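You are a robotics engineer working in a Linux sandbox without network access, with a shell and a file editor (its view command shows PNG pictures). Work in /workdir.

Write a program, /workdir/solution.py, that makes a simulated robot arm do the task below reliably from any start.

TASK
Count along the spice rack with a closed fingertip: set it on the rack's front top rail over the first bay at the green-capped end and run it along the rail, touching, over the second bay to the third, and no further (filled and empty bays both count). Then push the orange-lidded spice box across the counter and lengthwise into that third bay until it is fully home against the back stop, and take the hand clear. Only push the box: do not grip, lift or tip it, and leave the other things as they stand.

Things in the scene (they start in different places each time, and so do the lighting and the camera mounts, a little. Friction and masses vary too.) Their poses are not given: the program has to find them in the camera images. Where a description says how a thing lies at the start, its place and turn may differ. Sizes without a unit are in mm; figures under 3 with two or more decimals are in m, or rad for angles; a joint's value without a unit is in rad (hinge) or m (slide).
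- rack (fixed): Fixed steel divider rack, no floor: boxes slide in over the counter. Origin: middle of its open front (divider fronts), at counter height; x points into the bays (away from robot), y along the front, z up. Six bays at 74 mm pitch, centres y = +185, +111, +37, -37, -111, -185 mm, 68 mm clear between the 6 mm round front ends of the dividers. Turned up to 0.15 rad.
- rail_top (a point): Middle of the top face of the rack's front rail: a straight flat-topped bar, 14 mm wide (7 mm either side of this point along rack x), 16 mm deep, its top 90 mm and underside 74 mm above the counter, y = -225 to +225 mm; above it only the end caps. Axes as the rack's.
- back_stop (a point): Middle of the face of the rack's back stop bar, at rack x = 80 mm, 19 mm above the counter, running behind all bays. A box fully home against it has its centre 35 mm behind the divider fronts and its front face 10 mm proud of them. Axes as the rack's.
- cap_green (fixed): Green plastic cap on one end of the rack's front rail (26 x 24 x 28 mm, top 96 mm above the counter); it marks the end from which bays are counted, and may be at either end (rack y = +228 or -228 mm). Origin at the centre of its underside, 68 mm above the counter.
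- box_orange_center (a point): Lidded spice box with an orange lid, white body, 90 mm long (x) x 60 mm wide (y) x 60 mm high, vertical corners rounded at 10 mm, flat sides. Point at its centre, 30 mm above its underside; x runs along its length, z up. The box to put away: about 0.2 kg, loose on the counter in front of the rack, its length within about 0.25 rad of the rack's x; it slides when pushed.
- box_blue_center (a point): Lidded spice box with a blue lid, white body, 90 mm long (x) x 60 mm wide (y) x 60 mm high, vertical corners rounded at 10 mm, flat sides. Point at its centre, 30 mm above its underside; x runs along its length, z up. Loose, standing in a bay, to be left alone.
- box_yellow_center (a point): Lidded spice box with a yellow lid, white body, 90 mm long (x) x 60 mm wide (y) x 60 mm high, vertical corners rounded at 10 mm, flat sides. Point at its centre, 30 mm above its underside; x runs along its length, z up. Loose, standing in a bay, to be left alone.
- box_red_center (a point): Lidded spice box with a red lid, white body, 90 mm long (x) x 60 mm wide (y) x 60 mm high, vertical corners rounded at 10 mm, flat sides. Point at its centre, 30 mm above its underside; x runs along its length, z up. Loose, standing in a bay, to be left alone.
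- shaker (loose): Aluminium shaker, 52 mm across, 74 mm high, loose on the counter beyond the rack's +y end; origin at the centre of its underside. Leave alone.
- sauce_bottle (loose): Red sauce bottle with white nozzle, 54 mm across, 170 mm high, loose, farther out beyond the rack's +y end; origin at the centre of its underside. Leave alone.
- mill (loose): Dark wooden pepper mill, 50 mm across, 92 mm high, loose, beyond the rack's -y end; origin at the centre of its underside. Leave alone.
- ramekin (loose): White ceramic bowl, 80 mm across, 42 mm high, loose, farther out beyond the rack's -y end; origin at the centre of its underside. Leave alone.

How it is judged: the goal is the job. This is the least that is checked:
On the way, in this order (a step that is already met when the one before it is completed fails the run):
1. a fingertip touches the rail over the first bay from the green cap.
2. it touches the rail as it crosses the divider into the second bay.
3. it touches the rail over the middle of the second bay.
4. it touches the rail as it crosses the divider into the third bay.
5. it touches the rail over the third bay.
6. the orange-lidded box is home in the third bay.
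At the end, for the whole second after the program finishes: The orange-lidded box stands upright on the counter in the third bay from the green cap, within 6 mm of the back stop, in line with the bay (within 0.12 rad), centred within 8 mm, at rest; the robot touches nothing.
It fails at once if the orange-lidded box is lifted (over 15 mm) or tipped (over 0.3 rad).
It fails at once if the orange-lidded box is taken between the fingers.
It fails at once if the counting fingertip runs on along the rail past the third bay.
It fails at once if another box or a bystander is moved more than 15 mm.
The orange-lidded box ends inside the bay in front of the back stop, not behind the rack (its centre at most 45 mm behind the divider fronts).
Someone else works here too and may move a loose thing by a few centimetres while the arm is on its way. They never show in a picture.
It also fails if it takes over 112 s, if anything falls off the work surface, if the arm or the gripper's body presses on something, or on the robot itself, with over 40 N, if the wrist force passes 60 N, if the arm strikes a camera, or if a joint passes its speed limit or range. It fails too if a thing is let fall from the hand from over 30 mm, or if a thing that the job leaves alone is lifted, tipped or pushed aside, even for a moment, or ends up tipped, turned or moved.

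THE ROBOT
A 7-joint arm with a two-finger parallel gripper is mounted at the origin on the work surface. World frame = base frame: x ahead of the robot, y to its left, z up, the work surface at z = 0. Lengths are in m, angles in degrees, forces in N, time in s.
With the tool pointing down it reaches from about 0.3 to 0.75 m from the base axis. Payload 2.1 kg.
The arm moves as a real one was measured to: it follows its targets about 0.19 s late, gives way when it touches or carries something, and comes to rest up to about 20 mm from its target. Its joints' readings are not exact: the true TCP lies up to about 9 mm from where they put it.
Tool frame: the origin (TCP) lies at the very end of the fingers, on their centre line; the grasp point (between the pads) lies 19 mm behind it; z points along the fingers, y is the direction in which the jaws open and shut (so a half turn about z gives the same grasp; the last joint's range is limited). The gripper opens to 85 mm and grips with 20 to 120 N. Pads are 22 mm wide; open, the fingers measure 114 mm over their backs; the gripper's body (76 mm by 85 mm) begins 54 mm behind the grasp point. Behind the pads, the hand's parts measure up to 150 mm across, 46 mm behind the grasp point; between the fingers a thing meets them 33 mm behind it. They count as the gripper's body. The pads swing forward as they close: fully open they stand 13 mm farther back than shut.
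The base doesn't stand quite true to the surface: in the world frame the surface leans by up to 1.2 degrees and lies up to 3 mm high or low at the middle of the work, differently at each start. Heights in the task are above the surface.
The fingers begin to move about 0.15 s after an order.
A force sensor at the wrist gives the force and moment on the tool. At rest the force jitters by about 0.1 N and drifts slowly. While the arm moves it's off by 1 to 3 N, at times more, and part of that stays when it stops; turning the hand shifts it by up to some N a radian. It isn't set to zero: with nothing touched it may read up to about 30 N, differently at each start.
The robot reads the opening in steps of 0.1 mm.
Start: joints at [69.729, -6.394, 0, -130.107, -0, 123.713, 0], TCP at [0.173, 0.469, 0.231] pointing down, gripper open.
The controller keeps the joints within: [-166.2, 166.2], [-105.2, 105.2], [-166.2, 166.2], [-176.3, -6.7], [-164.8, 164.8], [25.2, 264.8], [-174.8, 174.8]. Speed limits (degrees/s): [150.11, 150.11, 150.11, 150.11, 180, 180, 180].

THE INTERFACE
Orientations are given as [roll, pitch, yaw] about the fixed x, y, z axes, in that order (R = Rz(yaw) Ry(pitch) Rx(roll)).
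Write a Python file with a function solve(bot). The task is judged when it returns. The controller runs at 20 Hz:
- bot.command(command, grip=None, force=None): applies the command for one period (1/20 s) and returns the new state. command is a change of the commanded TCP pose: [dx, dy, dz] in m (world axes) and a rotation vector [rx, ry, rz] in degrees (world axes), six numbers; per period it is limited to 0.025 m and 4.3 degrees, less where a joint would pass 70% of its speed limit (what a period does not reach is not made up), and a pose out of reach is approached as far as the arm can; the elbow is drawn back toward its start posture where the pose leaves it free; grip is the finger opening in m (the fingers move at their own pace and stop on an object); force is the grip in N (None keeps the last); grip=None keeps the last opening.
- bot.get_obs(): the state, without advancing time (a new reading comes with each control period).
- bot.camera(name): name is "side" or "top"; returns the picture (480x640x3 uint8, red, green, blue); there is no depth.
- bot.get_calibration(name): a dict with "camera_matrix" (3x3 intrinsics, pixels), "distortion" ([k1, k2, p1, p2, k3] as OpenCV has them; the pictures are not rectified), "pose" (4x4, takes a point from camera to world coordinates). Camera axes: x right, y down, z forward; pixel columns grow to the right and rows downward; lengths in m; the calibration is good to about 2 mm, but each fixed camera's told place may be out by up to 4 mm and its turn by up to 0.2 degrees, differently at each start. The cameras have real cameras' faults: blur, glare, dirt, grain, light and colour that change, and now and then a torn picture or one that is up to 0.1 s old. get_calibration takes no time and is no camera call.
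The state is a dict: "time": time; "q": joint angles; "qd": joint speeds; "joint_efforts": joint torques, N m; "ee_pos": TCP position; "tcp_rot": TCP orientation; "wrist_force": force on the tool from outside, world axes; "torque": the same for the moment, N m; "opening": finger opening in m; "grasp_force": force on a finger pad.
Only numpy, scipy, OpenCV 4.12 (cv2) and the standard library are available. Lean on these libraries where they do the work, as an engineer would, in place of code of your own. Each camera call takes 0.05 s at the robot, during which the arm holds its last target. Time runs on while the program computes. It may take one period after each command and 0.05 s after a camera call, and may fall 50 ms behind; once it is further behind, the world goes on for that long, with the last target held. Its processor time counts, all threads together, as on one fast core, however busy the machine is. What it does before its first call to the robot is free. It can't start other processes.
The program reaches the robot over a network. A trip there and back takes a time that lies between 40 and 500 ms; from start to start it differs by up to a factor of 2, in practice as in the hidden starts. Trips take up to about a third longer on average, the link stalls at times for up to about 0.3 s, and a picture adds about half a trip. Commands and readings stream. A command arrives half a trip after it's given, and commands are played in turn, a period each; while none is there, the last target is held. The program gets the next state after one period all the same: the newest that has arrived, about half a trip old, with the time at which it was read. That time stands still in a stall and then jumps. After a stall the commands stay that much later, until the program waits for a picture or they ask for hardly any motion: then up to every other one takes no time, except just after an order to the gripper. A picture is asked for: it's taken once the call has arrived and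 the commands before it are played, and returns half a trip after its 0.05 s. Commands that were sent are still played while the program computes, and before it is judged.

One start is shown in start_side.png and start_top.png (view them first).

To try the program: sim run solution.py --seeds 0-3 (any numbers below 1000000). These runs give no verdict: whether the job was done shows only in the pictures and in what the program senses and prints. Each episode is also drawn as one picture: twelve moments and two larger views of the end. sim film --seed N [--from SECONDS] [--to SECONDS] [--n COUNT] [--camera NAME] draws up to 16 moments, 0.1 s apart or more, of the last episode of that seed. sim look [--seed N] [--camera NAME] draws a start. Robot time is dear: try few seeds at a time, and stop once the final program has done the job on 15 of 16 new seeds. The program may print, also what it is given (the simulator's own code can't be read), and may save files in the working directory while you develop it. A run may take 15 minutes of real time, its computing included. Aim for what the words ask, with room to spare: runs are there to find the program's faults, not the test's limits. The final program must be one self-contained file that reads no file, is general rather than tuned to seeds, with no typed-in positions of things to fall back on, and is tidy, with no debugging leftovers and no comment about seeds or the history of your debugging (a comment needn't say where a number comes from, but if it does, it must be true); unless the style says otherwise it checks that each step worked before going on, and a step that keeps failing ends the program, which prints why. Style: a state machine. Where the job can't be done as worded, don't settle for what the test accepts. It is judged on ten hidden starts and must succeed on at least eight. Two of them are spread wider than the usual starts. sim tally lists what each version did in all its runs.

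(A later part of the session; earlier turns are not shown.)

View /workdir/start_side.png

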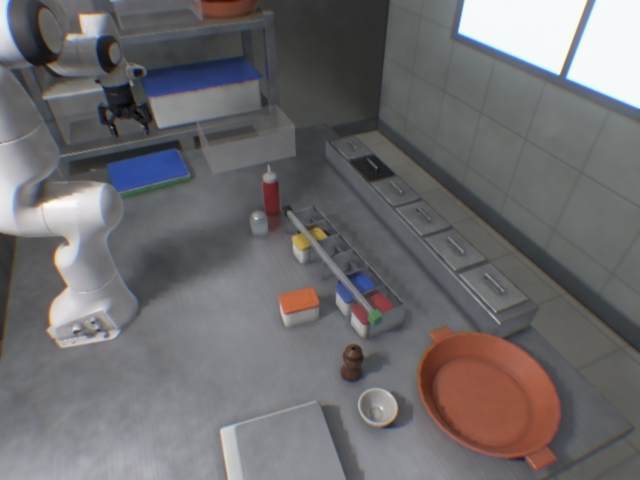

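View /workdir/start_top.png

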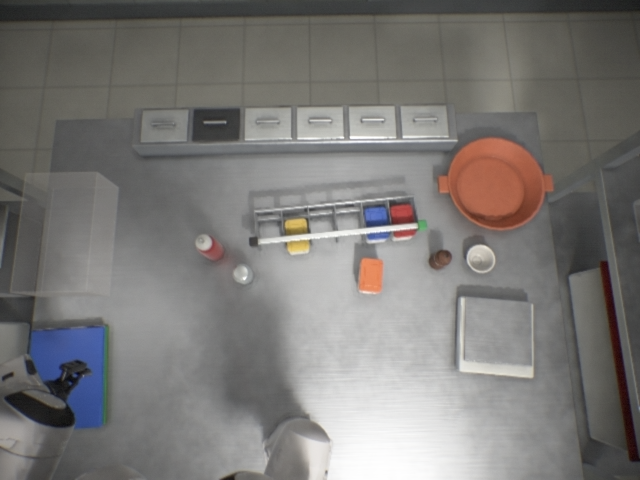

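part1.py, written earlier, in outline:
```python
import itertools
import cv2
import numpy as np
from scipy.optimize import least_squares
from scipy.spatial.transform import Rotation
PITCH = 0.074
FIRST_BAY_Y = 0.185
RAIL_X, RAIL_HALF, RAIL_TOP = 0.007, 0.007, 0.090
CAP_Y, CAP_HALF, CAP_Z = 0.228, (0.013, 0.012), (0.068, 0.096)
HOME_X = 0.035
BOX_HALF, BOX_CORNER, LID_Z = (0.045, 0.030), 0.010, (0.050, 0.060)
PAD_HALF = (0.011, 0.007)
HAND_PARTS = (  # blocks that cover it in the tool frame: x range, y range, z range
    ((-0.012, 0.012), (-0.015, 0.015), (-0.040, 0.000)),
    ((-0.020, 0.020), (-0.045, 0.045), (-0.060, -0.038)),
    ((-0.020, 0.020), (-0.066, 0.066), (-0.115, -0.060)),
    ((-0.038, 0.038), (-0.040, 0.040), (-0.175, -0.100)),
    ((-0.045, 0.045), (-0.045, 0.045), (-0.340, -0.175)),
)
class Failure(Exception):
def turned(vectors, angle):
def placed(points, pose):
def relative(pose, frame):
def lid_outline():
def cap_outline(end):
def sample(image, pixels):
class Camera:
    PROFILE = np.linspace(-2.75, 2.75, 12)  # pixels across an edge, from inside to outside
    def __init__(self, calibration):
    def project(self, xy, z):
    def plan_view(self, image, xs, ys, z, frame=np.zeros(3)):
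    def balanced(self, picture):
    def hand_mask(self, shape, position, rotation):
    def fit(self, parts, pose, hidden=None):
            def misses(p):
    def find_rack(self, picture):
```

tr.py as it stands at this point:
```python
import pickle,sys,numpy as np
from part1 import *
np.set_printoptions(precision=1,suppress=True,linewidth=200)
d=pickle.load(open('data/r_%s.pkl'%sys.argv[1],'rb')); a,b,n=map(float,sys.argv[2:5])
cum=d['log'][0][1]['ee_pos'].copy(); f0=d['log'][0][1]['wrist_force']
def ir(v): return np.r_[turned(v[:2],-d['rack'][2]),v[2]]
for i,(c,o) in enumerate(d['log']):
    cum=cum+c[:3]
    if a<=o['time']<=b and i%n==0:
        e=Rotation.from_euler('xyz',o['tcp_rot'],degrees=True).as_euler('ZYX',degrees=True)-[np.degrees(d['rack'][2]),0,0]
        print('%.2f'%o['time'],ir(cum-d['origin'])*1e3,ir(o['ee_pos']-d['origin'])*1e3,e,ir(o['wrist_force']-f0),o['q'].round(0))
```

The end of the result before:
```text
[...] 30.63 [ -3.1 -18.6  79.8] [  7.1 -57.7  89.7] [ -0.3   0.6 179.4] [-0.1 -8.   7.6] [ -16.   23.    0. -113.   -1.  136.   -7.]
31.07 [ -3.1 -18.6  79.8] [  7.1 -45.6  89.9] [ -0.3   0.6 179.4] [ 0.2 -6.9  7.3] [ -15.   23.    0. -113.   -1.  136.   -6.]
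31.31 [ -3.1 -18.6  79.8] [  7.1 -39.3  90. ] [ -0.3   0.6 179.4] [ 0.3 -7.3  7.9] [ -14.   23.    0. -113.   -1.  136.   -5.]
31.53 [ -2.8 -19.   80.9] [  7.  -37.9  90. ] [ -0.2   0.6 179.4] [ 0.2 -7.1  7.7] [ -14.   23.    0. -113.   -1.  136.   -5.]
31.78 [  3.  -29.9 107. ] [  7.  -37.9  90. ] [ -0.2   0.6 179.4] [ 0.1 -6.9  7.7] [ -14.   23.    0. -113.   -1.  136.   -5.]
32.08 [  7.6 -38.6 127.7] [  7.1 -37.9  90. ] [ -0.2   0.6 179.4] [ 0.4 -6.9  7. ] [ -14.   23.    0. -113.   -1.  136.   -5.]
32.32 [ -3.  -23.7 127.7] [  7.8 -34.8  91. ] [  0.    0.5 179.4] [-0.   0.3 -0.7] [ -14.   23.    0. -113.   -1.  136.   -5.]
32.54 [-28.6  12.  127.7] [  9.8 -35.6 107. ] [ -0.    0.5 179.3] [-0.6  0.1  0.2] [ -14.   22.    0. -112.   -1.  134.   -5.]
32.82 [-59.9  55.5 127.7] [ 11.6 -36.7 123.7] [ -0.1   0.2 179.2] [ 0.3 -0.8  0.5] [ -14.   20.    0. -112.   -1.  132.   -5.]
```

View /workdir/pics/film_16_2.png

```bash
cd /workdir; python3 tr.py 40602 33 73 5; cat > vp.py <<'E'
import pickle,sys,numpy as np
from part1 import *
d=pickle.load(open('data/r_%s.pkl'%sys.argv[1],'rb')); C={n:Camera(d['cal'][n]) for n in d['cal']}
a,b=(map(float,sys.argv[2:4]) if len(sys.argv)>2 else (0,200))
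out=[]
for n,im,o in d['pics']:
    if not a<=o['time']<=b: continue
    c=C[n]; hand=(o['ee_pos']-d['origin']+np.r_[d['rack'][:2],0],Rotation.from_euler('xyz',o['tcp_rot'],degrees=True))
    p=c.find_box(im,d['rack'],hand)
    ctr=c.project(placed(np.array([[-.08,d['bay_y']]]),d['rack']) if p is None else p[None,:2],.05)[0].astype(int)-40
    S=4; t=cv2.resize(im[ctr[1]:ctr[1]+80,ctr[0]:ctr[0]+80],None,fx=S,fy=S,interpolation=cv2.INTER_CUBIC)
    m=cv2.resize(c.hand_mask(im.shape[:2],*hand)[ctr[1]:ctr[1]+80,ctr[0]:ctr[0]+80],None,fx=S,fy=S,interpolation=0).astype('u1')
    cv2.drawContours(t,cv2.findContours(m,0,1)[0],-1,(0,255,255),1)
    if p is not None:
        for q in c.project(placed(lid_outline()[:,:2],p),.06): cv2.circle(t,tuple(((q-ctr+.5)*S).astype(int)),1,(0,255,0),-1)
    cv2.putText(t,'%s %.1f %s'%(n,o['time'],'' if p is not None else 'NONE'),(4,14),0,.5,(255,0,255),2); out.append(t)
while len(out)%6: out.append(out[0]*0)
cv2.imwrite('a.png',np.vstack([np.hstack(out[i:i+6]) for i in range(0,len(out),6)])[...,::-1])
E
python3 vp.py 40602
```

View /workdir/a.png

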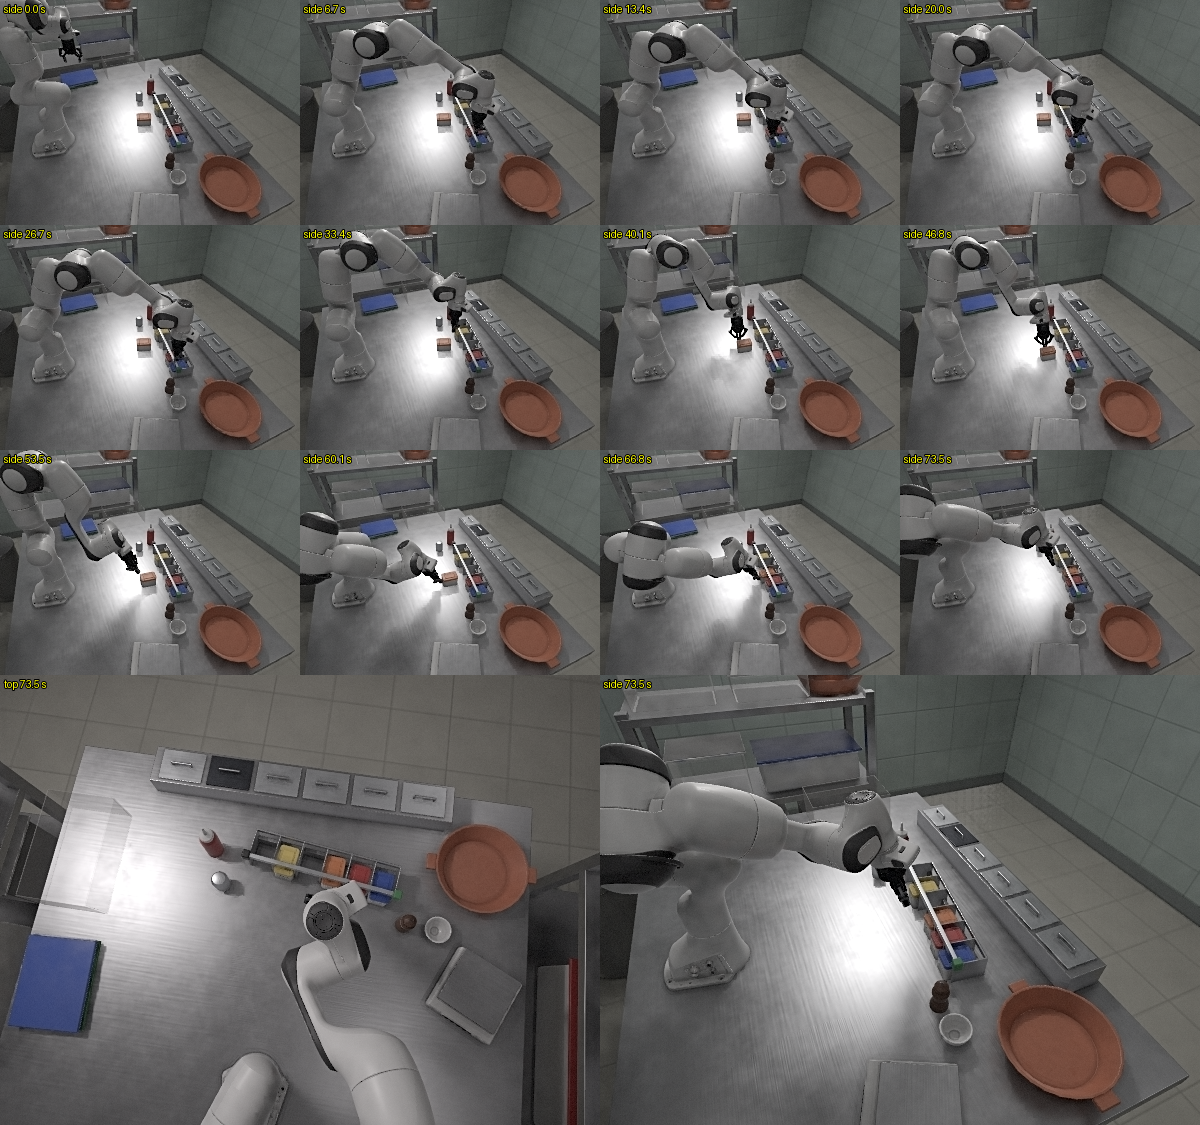

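```text
33.06 [-87.4  93.9 127.7] [ -4.  -13.5 119.6] [  0.2   1.3 179.5] [ 0.1 -1.1 -0.5] [ -12.   19.    1. -115.   -1.  132.   -4.]
33.33 [-101.8  113.9  127.7] [-35.5  37.1 120.1] [  0.3   2.2 179.7] [-0.1  0.5 -0.7] [  -9.   14.    3. -121.   -1.  133.    1.]
33.58 [-103.2  114.7  126.3] [-67.9  80.8 122. ] [  0.4   2.3 179.7] [-0.5  0.2  0. ] [  -6.   10.    4. -127.   -1.  135.    6.]
33.82 [-106.2  115.3  121.3] [-91.5 108.2 123.1] [  0.5   2.2 179.4] [-0.9  0.4 -0.1] [  -4.    7.    5. -131.   -1.  136.    9.]
34.04 [-110.6  116.1  114.1] [-98.6 114.1 123.9] [ -0.5   1.9 179.3] [ 0.1 -0.1  0.2] [  -3.    5.    5. -133.   -1.  136.   11.]
34.29 [-115.5  117.   106.3] [-98.7 114.1 119.9] [ -8.9  -0.1 177.8] [ 0.6 -0.6  0.7] [  -2.    5.    5. -135.   -4.  139.   22.]
34.47 [-120.   117.9   99.1] [-101.6  115.3  115. ] [-18.9  -3.3 175.4] [-0.1 -0.3 -0.3] [  -1.    5.    5. -136.  -10.  141.   38.]
34.81 [-123.   118.4   94.1] [-110.3  119.5  107.6] [-43.9 -12.9 173.7] [ 0.1 -0.   0.5] [   3.    5.    5. -138.  -24.  142.   79.]
35.03 [-123.9  118.6   92.7] [-122.2  120.2  102. ] [-61.4 -18.5 175. ] [-1.2 -0.1 -0.8] [   6.    6.    4. -138.  -30.  138.  103.]
35.93 [-123.9  118.6   92.2] [-125.6  119.1   89. ] [-89.6 -26.  179.8] [-0. -0. -0.] [  12.   11.    1. -132.  -32.  129.  134.]
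36.19 [-123.6  118.9   77.4] [-125.5  119.2   89.1] [-89.7 -26.  179.8] [-0.3  0.1  0.1] [  12.   11.    1. -132.  -32.  129.  134.]
36.45 [-123.2  119.3   52.6] [-126.4  119.    87.4] [-89.8 -26.2 179.8] [-0.3 -0.4  0.3] [  13.   12.    1. -132.  -32.  129.  134.]
36.69 [-122.9  119.6   32.1] [-130.8  116.6   73.8] [-90.1 -27.4 179.2] [-0.7 -0.   0.5] [  14.   13.   -0. -132.  -33.  129.  136.]
36.94 [-122.8  118.1   27.7] [-131.8  116.7   49.4] [-90.2 -28.4 179. ] [-0.5  0.3 -0.3] [  15.   17.   -1. -131.  -35.  130.  139.]
37.18 [-122.8  107.1   27.7] [-131.5  116.8   30.3] [-90.2 -29.  178.7] [ 0.  -0.3 -0.8] [  16.   20.   -2. -130.  -35.  132.  140.]
37.40 [-122.8  101.6   27.7] [-129.9  115.    26.8] [-90.3 -29.2 178.7] [-0.5  0.6  0.2] [  17.   21.   -3. -130.  -35.  132.  140.]
38.27 [-122.8  101.3   27.5] [-122.7  101.1   28.6] [-91.5 -29.6 179.7] [-0.3 -0.  -0.1] [  17.   21.   -5. -130.  -36.  133.  140.]
38.55 [-123.2   96.    23.4] [-122.7  100.9   28.6] [-91.6 -29.7 179.7] [-0.2 -0.1 -0. ] [  17.   21.   -5. -130.  -36.  133.  140.]
38.79 [-125.5   90.2   23.1] [-121.7  100.7   26.5] [ -91.5  -29.1 -179.9] [-0.2  0.6 -0. ] [  17.   21.   -5. -130.  -36.  134.  140.]
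39.05 [-128.6   82.5   23.1] [-122.2   95.7   20.7] [ -90.9  -28.2 -179.6] [-0.3  0.3  0.4] [  17.   21.   -7. -131.  -37.  136.  139.]
39.29 [-128.6   82.5   23.1] [-123.7   89.5   18.5] [ -90.7  -28.3 -179.7] [-0.3  0.4  0.2] [  17.   21.   -7. -132.  -37.  137.  139.]
39.96 [-129.9   79.4   29.3] [-126.2   83.2   17.9] [ -90.7  -28.3 -179.7] [-0.1  0.1 -0.1] [  17.   20.   -8. -133.  -37.  138.  139.]
40.20 [-129.9   79.4   29.3] [-126.2   83.    18.2] [ -90.5  -28.2 -179.8] [-0.2  0.2 -0.6] [  17.   20.   -8. -133.  -37.  138.  139.]
40.89 [-129.9  101.5   29.3] [-127.3   80.2   24.3] [ -89.9  -28.1 -179.9] [-0.3  0.5 -0.3] [  17.   19.   -8. -134.  -37.  138.  138.]
41.16 [-114.   103.    29.1] [-127.4   81.7   24.3] [ -89.7  -28.1 -179.9] [-0.2 -0.2 -0.1] [  17.   19.   -8. -134.  -37.  138.  138.]
41.41 [-108.4   99.6   29.1] [-129.2   96.1   24.2] [ -88.3  -27.9 -179.9] [-1.2  0.4 -0.1] [  19.   19.   -8. -134.  -37.  138.  138.]
41.66 [-108.4   88.2   29.1] [-117.   103.4   29.5] [ -89.1  -27.2 -178.7] [-0.1 -0.   0.4] [  19.   19.   -8. -132.  -36.  138.  138.]
41.90 [-108.4   84.9   29.1] [-110.3  100.4   29.4] [ -89.4  -27.2 -178.5] [-0.7  0.3  0. ] [  19.   20.   -9. -131.  -36.  138.  137.]
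42.60 [-108.    83.7   28.2] [-108.4   85.1   29.3] [ -89.7  -27.6 -179.1] [-0.2 -0.1  0.2] [  19.   20.  -10. -131.  -36.  138.  136.]
42.86 [-106.1   77.4   24. ] [-108.5   85.1   29.3] [ -89.7  -27.6 -179.1] [-0.1 -0.   0.3] [  19.   20.  -10. -131.  -36.  138.  136.]
43.12 [-106.2   72.7   23.8] [-108.9   82.9   28.3] [ -89.7  -27.8 -179.3] [-0.3  0.1  0.6] [  19.   20.  -10. -131.  -36.  138.  136.]
43.36 [-106.6   60.9   23.8] [-109.5   77.8   25.5] [ -89.7  -28.  -179.7] [-0.2  0.6  0.4] [  18.   21.  -10. -131.  -36.  138.  136.]
43.61 [-107.    52.4   23.8] [-109.    72.8   25.4] [ -89.7  -28.2 -179.9] [-0.1  0.9 -0.2] [  18.   21.  -10. -131.  -36.  138.  135.]
43.80 [-107.    52.1   23.8] [-108.3   63.2   25.4] [-89.9 -28.4 179.7] [ 0.   0.9 -0.5] [  18.   21.  -11. -131.  -36.  138.  135.]
44.55 [-107.1   48.7   23.7] [-107.1   52.8   25.5] [-90.2 -28.5 179.4] [-0.3  0.4 -0.4] [  17.   21.  -12. -131.  -36.  138.  134.]
44.81 [-107.6   38.3   23.2] [-107.1   52.8   25.5] [-90.2 -28.5 179.4] [-0.3  0.4 -0.3] [  17.   21.  -12. -131.  -36.  138.  134.]
45.08 [-108.1   26.1   22.7] [-106.6   50.    24.9] [-90.2 -28.3 179.5] [-0.2  1.2  0.8] [  17.   21.  -12. -131.  -36.  138.  133.]
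45.31 [-108.4   18.    22.3] [-106.    39.4   23.2] [-90.2 -28.1 179.6] [-0.5  1.1  0.6] [  16.   21.  -13. -132.  -37.  140.  133.]
45.49 [-108.5   17.1   22.3] [-105.8   29.4   21.5] [-90.2 -28.  179.7] [-0.5  0.5  0.2] [  16.   21.  -13. -132.  -38.  141.  133.]
46.29 [-108.6   12.9   23.7] [-106.1   19.1   19.7] [-90.1 -28.  179.7] [-0.4  0.9  0.6] [  15.   21.  -14. -133.  -38.  142.  132.]
46.48 [-109.     4.    26.6] [-106.1   19.1   19.7] [-90.1 -28.  179.7] [-0.4  1.   0.6] [  15.   21.  -14. -133.  -38.  142.  132.]
46.78 [-109.     4.    26.6] [-105.8   14.4   19.7] [-89.9 -28.1 179.8] [-0.5  0.7 -0.4] [  14.   21.  -14. -133.  -39.  142.  132.]
48.72 [-109.    24.5   26.6] [-106.5    4.6   21.3] [-90.  -28.  179.8] [-0.   0.2 -0.2] [  14.   20.  -14. -134.  -40.  142.  132.]
48.98 [-109.    34.    32.2] [-106.4    4.8   21.2] [-89.9 -28.  179.8] [-0.2 -0.4 -0.2] [  14.   20.  -14. -134.  -40.  142.  132.]
49.22 [-109.    34.    77.1] [-106.2   20.    20.6] [-88.5 -27.6 179.8] [-0.7  0.4  0.5] [  14.   20.  -13. -134.  -40.  142.  132.]
49.47 [-109.   34.  122.] [-105.4   33.2   24.6] [ -88.   -27.2 -179.8] [-0.4  0.1 -1.8] [  15.   20.  -12. -134.  -39.  142.  132.]
49.73 [-109.    34.   127.6] [-102.2   31.4   66.1] [ -89.3  -27.8 -179.4] [ 0.5  0.2 -0.5] [  15.   14.  -12. -134.  -37.  137.  130.]
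49.96 [-109.    34.   127.6] [-100.2   32.6  115.7] [ -89.6  -27.7 -178.7] [ 0.2 -0.4  1.4] [  15.    8.  -11. -134.  -36.  131.  127.]
50.23 [-109.    34.   127.6] [-100.5   34.2  128.4] [ -89.6  -27.6 -178.2] [ 0.2 -0.1  0.2] [  15.    6.  -11. -134.  -35.  130.  126.]
50.47 [-109.    34.   127.6] [-103.1   34.   126.3] [ -89.4  -27.6 -178.6] [-0.2  0.1 -0. ] [  14.    6.  -10. -134.  -35.  130.  126.]
50.70 [-105.3   41.    95.1] [-103.2   34.   126.2] [ -89.4  -27.6 -178.6] [-0.2  0.  -0. ] [  14.    6.  -10. -134.  -35.  130.  126.]
50.98 [-104.9   41.8   91.4] [-103.4   34.2  125.7] [ -89.4  -27.5 -178.7] [-0.1 -0.1  0.6] [  13.    6.   -9. -134.  -35.  130.  126.]
52.19 [-108.3   38.5   91.3] [-108.1   38.1   91.2] [-88.2 -28.5 178.1] [-0.4  0.  -0.1] [  13.   12.   -8. -132.  -35.  131.  127.]
52.42 [-120.1   27.    91.1] [-108.1   38.1   91.2] [-88.2 -28.5 178.1] [-0.6 -0.1  0. ] [  13.   12.   -8. -132.  -35.  131.  127.]
52.68 [-136.9   10.6   90.9] [-103.4   37.6   87.4] [-83.7 -28.5 178.7] [-0.2  0.5  0.2] [  13.   11.   -8. -134.  -38.  134.  125.]
52.88 [-155.2   -7.2   90.6] [-107.9   28.2   81.9] [-73.5 -28.6 178.8] [-0.3  0.2 -0.2] [  11.    9.   -9. -139.  -46.  141.  122.]
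53.11 [-171.3  -22.9   90.3] [-119.2   11.3   81.8] [-57.5 -28.6 179.3] [ 1.4 -0.1  0. ] [   7.    4.  -11. -147.  -60.  152.  116.]
53.42 [-181.6  -33.    90.2] [-148.4  -13.5   84.8] [ -32.8  -28.2 -179.5] [-0.   0.7  0.5] [  -2.   -2.  -16. -155.  -90.  170.  109.]
53.63 [-183.5  -34.9   90.2] [-172.4  -26.    86.6] [ -19.1  -28.  -179.5] [-1.4  0.1 -0.6] [  -5.   -2.  -21. -154. -115.  179.  115.]
54.38 [-183.9  -35.5   88.3] [-175.4  -19.    88.2] [ -11.1  -29.6 -178.9] [-0.2 -0.4 -0.1] [   8.   -0.  -27. -147. -160.  183.  160.]
54.63 [-186.9  -41.1   71.9] [-175.7  -20.    88.1] [ -11.3  -29.6 -178.9] [ 0.1 -0.  -0. ] [   8.   -0.  -27. -147. -160.  184.  160.]
54.83 [-191.3  -49.2   48.2] [-177.4  -22.5   87.5] [ -10.6  -29.6 -179.3] [-0.6 -0.1 -0.1] [  10.   -0.  -29. -147. -163.  184.  162.]
55.13 [-194.8  -55.7   29.3] [-178.8  -22.1   86.1] [  -9.4  -29.4 -179.7] [-0.1 -0.1  0.1] [  37.   -0.  -55. -147. -164.  184.  162.]
55.35 [-194.   -57.    25.4] [-180.5  -24.7   84.6] [ -8.6 -29.2 179.7] [-0.1 -0.1  0.1] [  59.   -0.  -78. -147. -164.  184.  161.]
55.62 [-183.   -57.    25.4] [-181.6  -30.2   79.7] [ -5.4 -29.5 178.3] [ 0.2 -0.1 -0.1] [  79.   -2. -100. -148. -160.  182.  151.]
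55.86 [-177.6  -57.    25.4] [-183.2  -29.    73.3] [ -5.1 -29.2 179.2] [-0.6  0.   0.3] [  79.   -6. -104. -150. -153.  180.  139.]
56.63 [-177.6  -57.    25.4] [-167.4  -27.5   71.6] [  -5.2  -29.5 -180. ] [-0.3 -0.1 -0.2] [  77.  -13. -106. -151. -134.  176.  113.]
57.32 [-177.5  -57.1   24.6] [-167.2  -28.2   70.6] [ -5.2 -29.6 179.9] [-0.1 -0.4  0.1] [  71.  -17. -102. -153. -128.  173.  104.]
57.56 [-177.   -58.    20.4] [-166.4  -27.    70.8] [  -5.4  -29.7 -179.7] [-0.4 -0.2  0. ] [  71.  -17. -102. -153. -128.  173.  104.]
57.79 [-176.1  -59.3   13.6] [-165.5  -30.5   69.2] [ -4.5 -29.6 178.6] [-0.2  0.1  0.4] [  69.  -20. -101. -154. -124.  170.   98.]
58.02 [-175.1  -61.     5.2] [-165.9  -33.    64.7] [ -3.9 -29.7 178.3] [-0.6 -0.2  0.1] [  68.  -25. -100. -155. -123.  165.   93.]
58.32 [-174.   -62.8   -3.7] [-164.2  -33.3   58.1] [ -3.5 -29.9 179. ] [-0.4 -0.2  0.2] [  67.  -32. -102. -155. -123.  161.   88.]
58.55 [-173.   -64.4  -11.9] [-164.9  -35.3   50.3] [ -3.3 -29.6 179.5] [-0.1 -0.1  0.3] [  67.  -36. -104. -155. -123.  159.   84.]
58.80 [-172.2  -65.6  -18.3] [-167.   -36.1   41. ] [ -2.7 -29.4 180. ] [-0.6  0.1  0.1] [  67.  -40. -106. -155. -125.  156.   81.]
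59.02 [-171.8  -66.3  -21.8] [-168.5  -35.8   33.6] [  -2.   -29.4 -179.6] [-0.1 -0.1 -0.3] [  67.  -43. -108. -155. -126.  155.   79.]
59.29 [-168.8  -66.3  -22.2] [-167.4  -36.4   27. ] [  -1.4  -29.5 -179.3] [-0.5 -0.3  0.4] [  67.  -47. -109. -155. -127.  153.   76.]
59.53 [-157.   -66.   -22.2] [-165.9  -35.8   23.7] [  -1.1  -29.5 -179.1] [-0.4 -0.2 -0. ] [  67.  -49. -110. -154. -127.  152.   75.]
59.78 [-149.7  -65.8  -22.2] [-162.2  -35.8   23.4] [  -1.   -29.8 -179.1] [-0.2 -0.1 -0.2] [  67.  -50. -110. -154. -127.  151.   74.]
60.05 [-149.7  -65.8  -22.2] [-151.   -37.3   24.1] [  -0.7  -30.4 -179.4] [-0.9  0.2 -0.5] [  69.  -52. -110. -153. -127.  150.   73.]
61.15 [-142.5  -66.1  -22.2] [-142.1  -35.3   24.1] [  -0.6  -30.6 -179.3] [-0.9 -0.2  0.1] [  70.  -53. -110. -152. -126.  149.   72.]
61.36 [-130.7  -66.5  -22.2] [-142.   -35.4   24. ] [  -0.6  -30.5 -179.3] [-1.2  0.   0.2] [  70.  -53. -110. -152. -126.  149.   72.]
61.65 [-127.7  -66.6  -22.2] [-134.2  -37.    24.3] [  -0.5  -30.2 -179.6] [-0.5 -0.4 -0.5] [  71.  -54. -110. -150. -125.  149.   71.]
62.34 [-126.   -66.7  -22.3] [-120.4  -36.1   24.2] [  -0.1  -30.1 -180. ] [-0.8  0.1  0.1] [  73.  -54. -110. -148. -123.  148.   70.]
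62.58 [-114.3  -67.5  -22.4] [-120.4  -36.2   24.2] [  -0.1  -30.1 -180. ] [-0.9 -0.   0.1] [  73.  -54. -110. -148. -123.  148.   70.]
62.83 [-110.7  -67.7  -22.5] [-117.8  -37.2   24.3] [  -0.1  -30.  -180. ] [-0.8 -0.  -0.6] [  74.  -55. -110. -148. -123.  148.   70.]
63.54 [-110.1  -67.7  -22.5] [-103.3  -37.3   24.2] [  -0.   -30.1 -180. ] [-0.7 -0.2  0.3] [  76.  -56. -111. -146. -121.  147.   69.]
63.79 [-104.7  -67.7  -23. ] [-103.3  -37.3   24.2] [  -0.   -30.1 -180. ] [-0.7 -0.3  0.3] [  76.  -56. -111. -146. -121.  147.   69.]
63.96 [-95.7 -67.7 -23.7] [-103.1  -37.5   24.2] [  -0.  -30. -180.] [-0.8 -0.  -0.1] [  76.  -56. -111. -146. -121.  147.   69.]
64.28 [-85.7 -67.7 -24.6] [-97.  -38.2  24.2] [  -0.1  -30.  -180. ] [-0.7 -0.   0.2] [  77.  -56. -111. -145. -121.  147.   68.]
64.52 [-77.2 -67.7 -25.3] [-87.9 -38.   24. ] [ -0.  -30.1 180. ] [-0.5 -0.1 -0.1] [  78.  -56. -111. -143. -120.  147.   68.]
64.77 [-72.9 -67.7 -25.6] [-77.9 -37.8  23.7] [  0.  -30.1 180. ] [-0.9  0.   1.1] [  80.  -57. -112. -142. -119.  147.   67.]
65.03 [-72.8 -67.7 -25.6] [-69.3 -37.5  23. ] [   0.   -30.2 -180. ] [-0.9 -0.3  0.7] [  81.  -58. -112. -140. -119.  147.   67.]
65.27 [-72.8 -67.7 -25.6] [-65.5 -37.3  22.5] [  -0.   -30.2 -179.9] [-1.  -0.   0.4] [  82.  -58. -112. -140. -119.  147.   67.]
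65.54 [-71.6 -67.7 -25.7] [-65.4 -37.4  22.1] [  -0.1  -30.2 -179.9] [-0.7 -0.   0.1] [  82.  -58. -112. -140. -119.  147.   67.]
65.77 [-65.3 -67.6 -25.9] [-65.4 -37.4  22. ] [  -0.1  -30.2 -179.9] [-0.8  0.   0.4] [  82.  -58. -112. -140. -119.  147.   67.]
65.98 [-55.9 -67.5 -26.2] [-64.5 -37.5  22. ] [  -0.1  -30.1 -179.9] [-1.   0.2  0.1] [  82.  -58. -112. -139. -118.  147.   67.]
66.28 [-46.  -67.5 -26.6] [-57.2 -37.7  22. ] [  -0.   -30.1 -179.9] [-0.9 -0.2  0.1] [  83.  -58. -113. -138. -118.  147.   66.]
66.52 [-38.1 -67.4 -26.9] [-48.7 -37.3  22. ] [  0.  -30.1 180. ] [-0.9 -0.3  0.3] [  85.  -59. -113. -137. -117.  146.   66.]
66.75 [-34.9 -67.4 -27. ] [-40.4 -37.3  22. ] [  0. -30. 180.] [-1.  -0.   0.5] [  86.  -59. -113. -135. -116.  146.   65.]
67.03 [-34.9 -67.4 -27. ] [-31.1 -37.   21.6] [  0. -30. 180.] [-0.8 -0.   0.7] [  87.  -60. -113. -134. -115.  146.   64.]
67.28 [-34.9 -67.4 -27. ] [-27.6 -36.8  21.2] [  -0.  -30. -180.] [-0.6  0.   0.6] [  88.  -60. -114. -133. -115.  146.   64.]
67.52 [-32.9 -67.4 -27. ] [-27.7 -36.9  20.8] [  -0.  -30. -180.] [-0.5 -0.1 -0.1] [  88.  -60. -114. -133. -115.  146.   64.]
67.76 [-30.4 -67.4 -27. ] [-27.5 -37.   20.5] [  -0.1  -30.  -180. ] [-1.1 -0.2  0.7] [  88.  -60. -114. -133. -115.  146.   64.]
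68.03 [-27.9 -67.4 -27. ] [-25.7 -37.2  20.5] [ -0.1 -29.9 180. ] [-1.   0.   0.4] [  88.  -60. -114. -133. -115.  146.   64.]
68.29 [-25.4 -67.4 -27. ] [-23.3 -37.3  20.5] [ -0.  -29.9 179.9] [-0.7 -0.3  0.4] [  88.  -60. -114. -133. -114.  146.   64.]
68.54 [-22.9 -67.4 -27. ] [-21.1 -37.4  20.5] [ -0.  -29.9 179.9] [-0.8 -0.2  0.3] [  89.  -60. -114. -132. -114.  146.   64.]
68.79 [-20.4 -67.4 -27. ] [-18.5 -37.3  20.5] [ -0.  -29.9 179.9] [-1.   0.2  0.6] [  89.  -60. -114. -132. -114.  146.   64.]
69.04 [-17.9 -67.4 -27. ] [-17.1 -37.1  20.4] [ -0.1 -29.9 180. ] [-2.8 -0.5  1.9] [  89.  -60. -114. -131. -114.  146.   63.]
69.28 [-15.4 -67.4 -27. ] [-17.  -37.2  20.4] [  -0.1  -29.8 -180. ] [-4.7 -0.6  3.3] [  89.  -60. -114. -131. -113.  146.   63.]
69.53 [-13.9 -67.4 -27. ] [-16.8 -37.1  20.4] [  -0.1  -29.6 -179.9] [-6.9 -1.1  4.5] [  90.  -60. -114. -131. -113.  146.   63.]
69.79 [-13.9 -67.4 -27. ] [-16.7 -36.9  20.4] [  -0.1  -29.5 -179.8] [-9.3 -1.2  6.5] [  90.  -60. -114. -131. -113.  146.   63.]
70.01 [-23.  -67.4 -27. ] [-16.7 -36.9  20.4] [  -0.1  -29.5 -179.8] [-9.6 -1.3  7.1] [  90.  -60. -114. -131. -113.  146.   63.]
70.27 [-47.7 -67.4 -27. ] [-16.7 -36.9  20.4] [  -0.1  -29.5 -179.8] [-9.7 -1.3  7.1] [  90.  -60. -114. -131. -113.  146.   63.]
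70.51 [-54.  -67.4 -10.7] [-17.3 -36.5  20. ] [  -0.1  -29.4 -179.8] [-1.3 -0.5  1.2] [  90.  -60. -114. -131. -113.  146.   63.]
70.78 [-68.9 -67.4  37.5] [-30.5 -34.9  14.7] [   0.5  -28.9 -179.8] [-0.5 -0.   0.1] [  88.  -60. -114. -133. -114.  146.   63.]
70.97 [-83.9 -67.4  85.7] [-36.7 -34.2  20.4] [  -0.7  -28.3 -178.5] [-0.6 -0.4 -1.7] [  87.  -60. -113. -134. -112.  146.   62.]
71.28 [-88.9 -67.4 101.9] [-43.4 -31.6  83.5] [  -1.4  -25.3 -176.4] [ 0.1 -0.2  0.1] [  80.  -55. -103. -138.  -93.  145.   51.]
```

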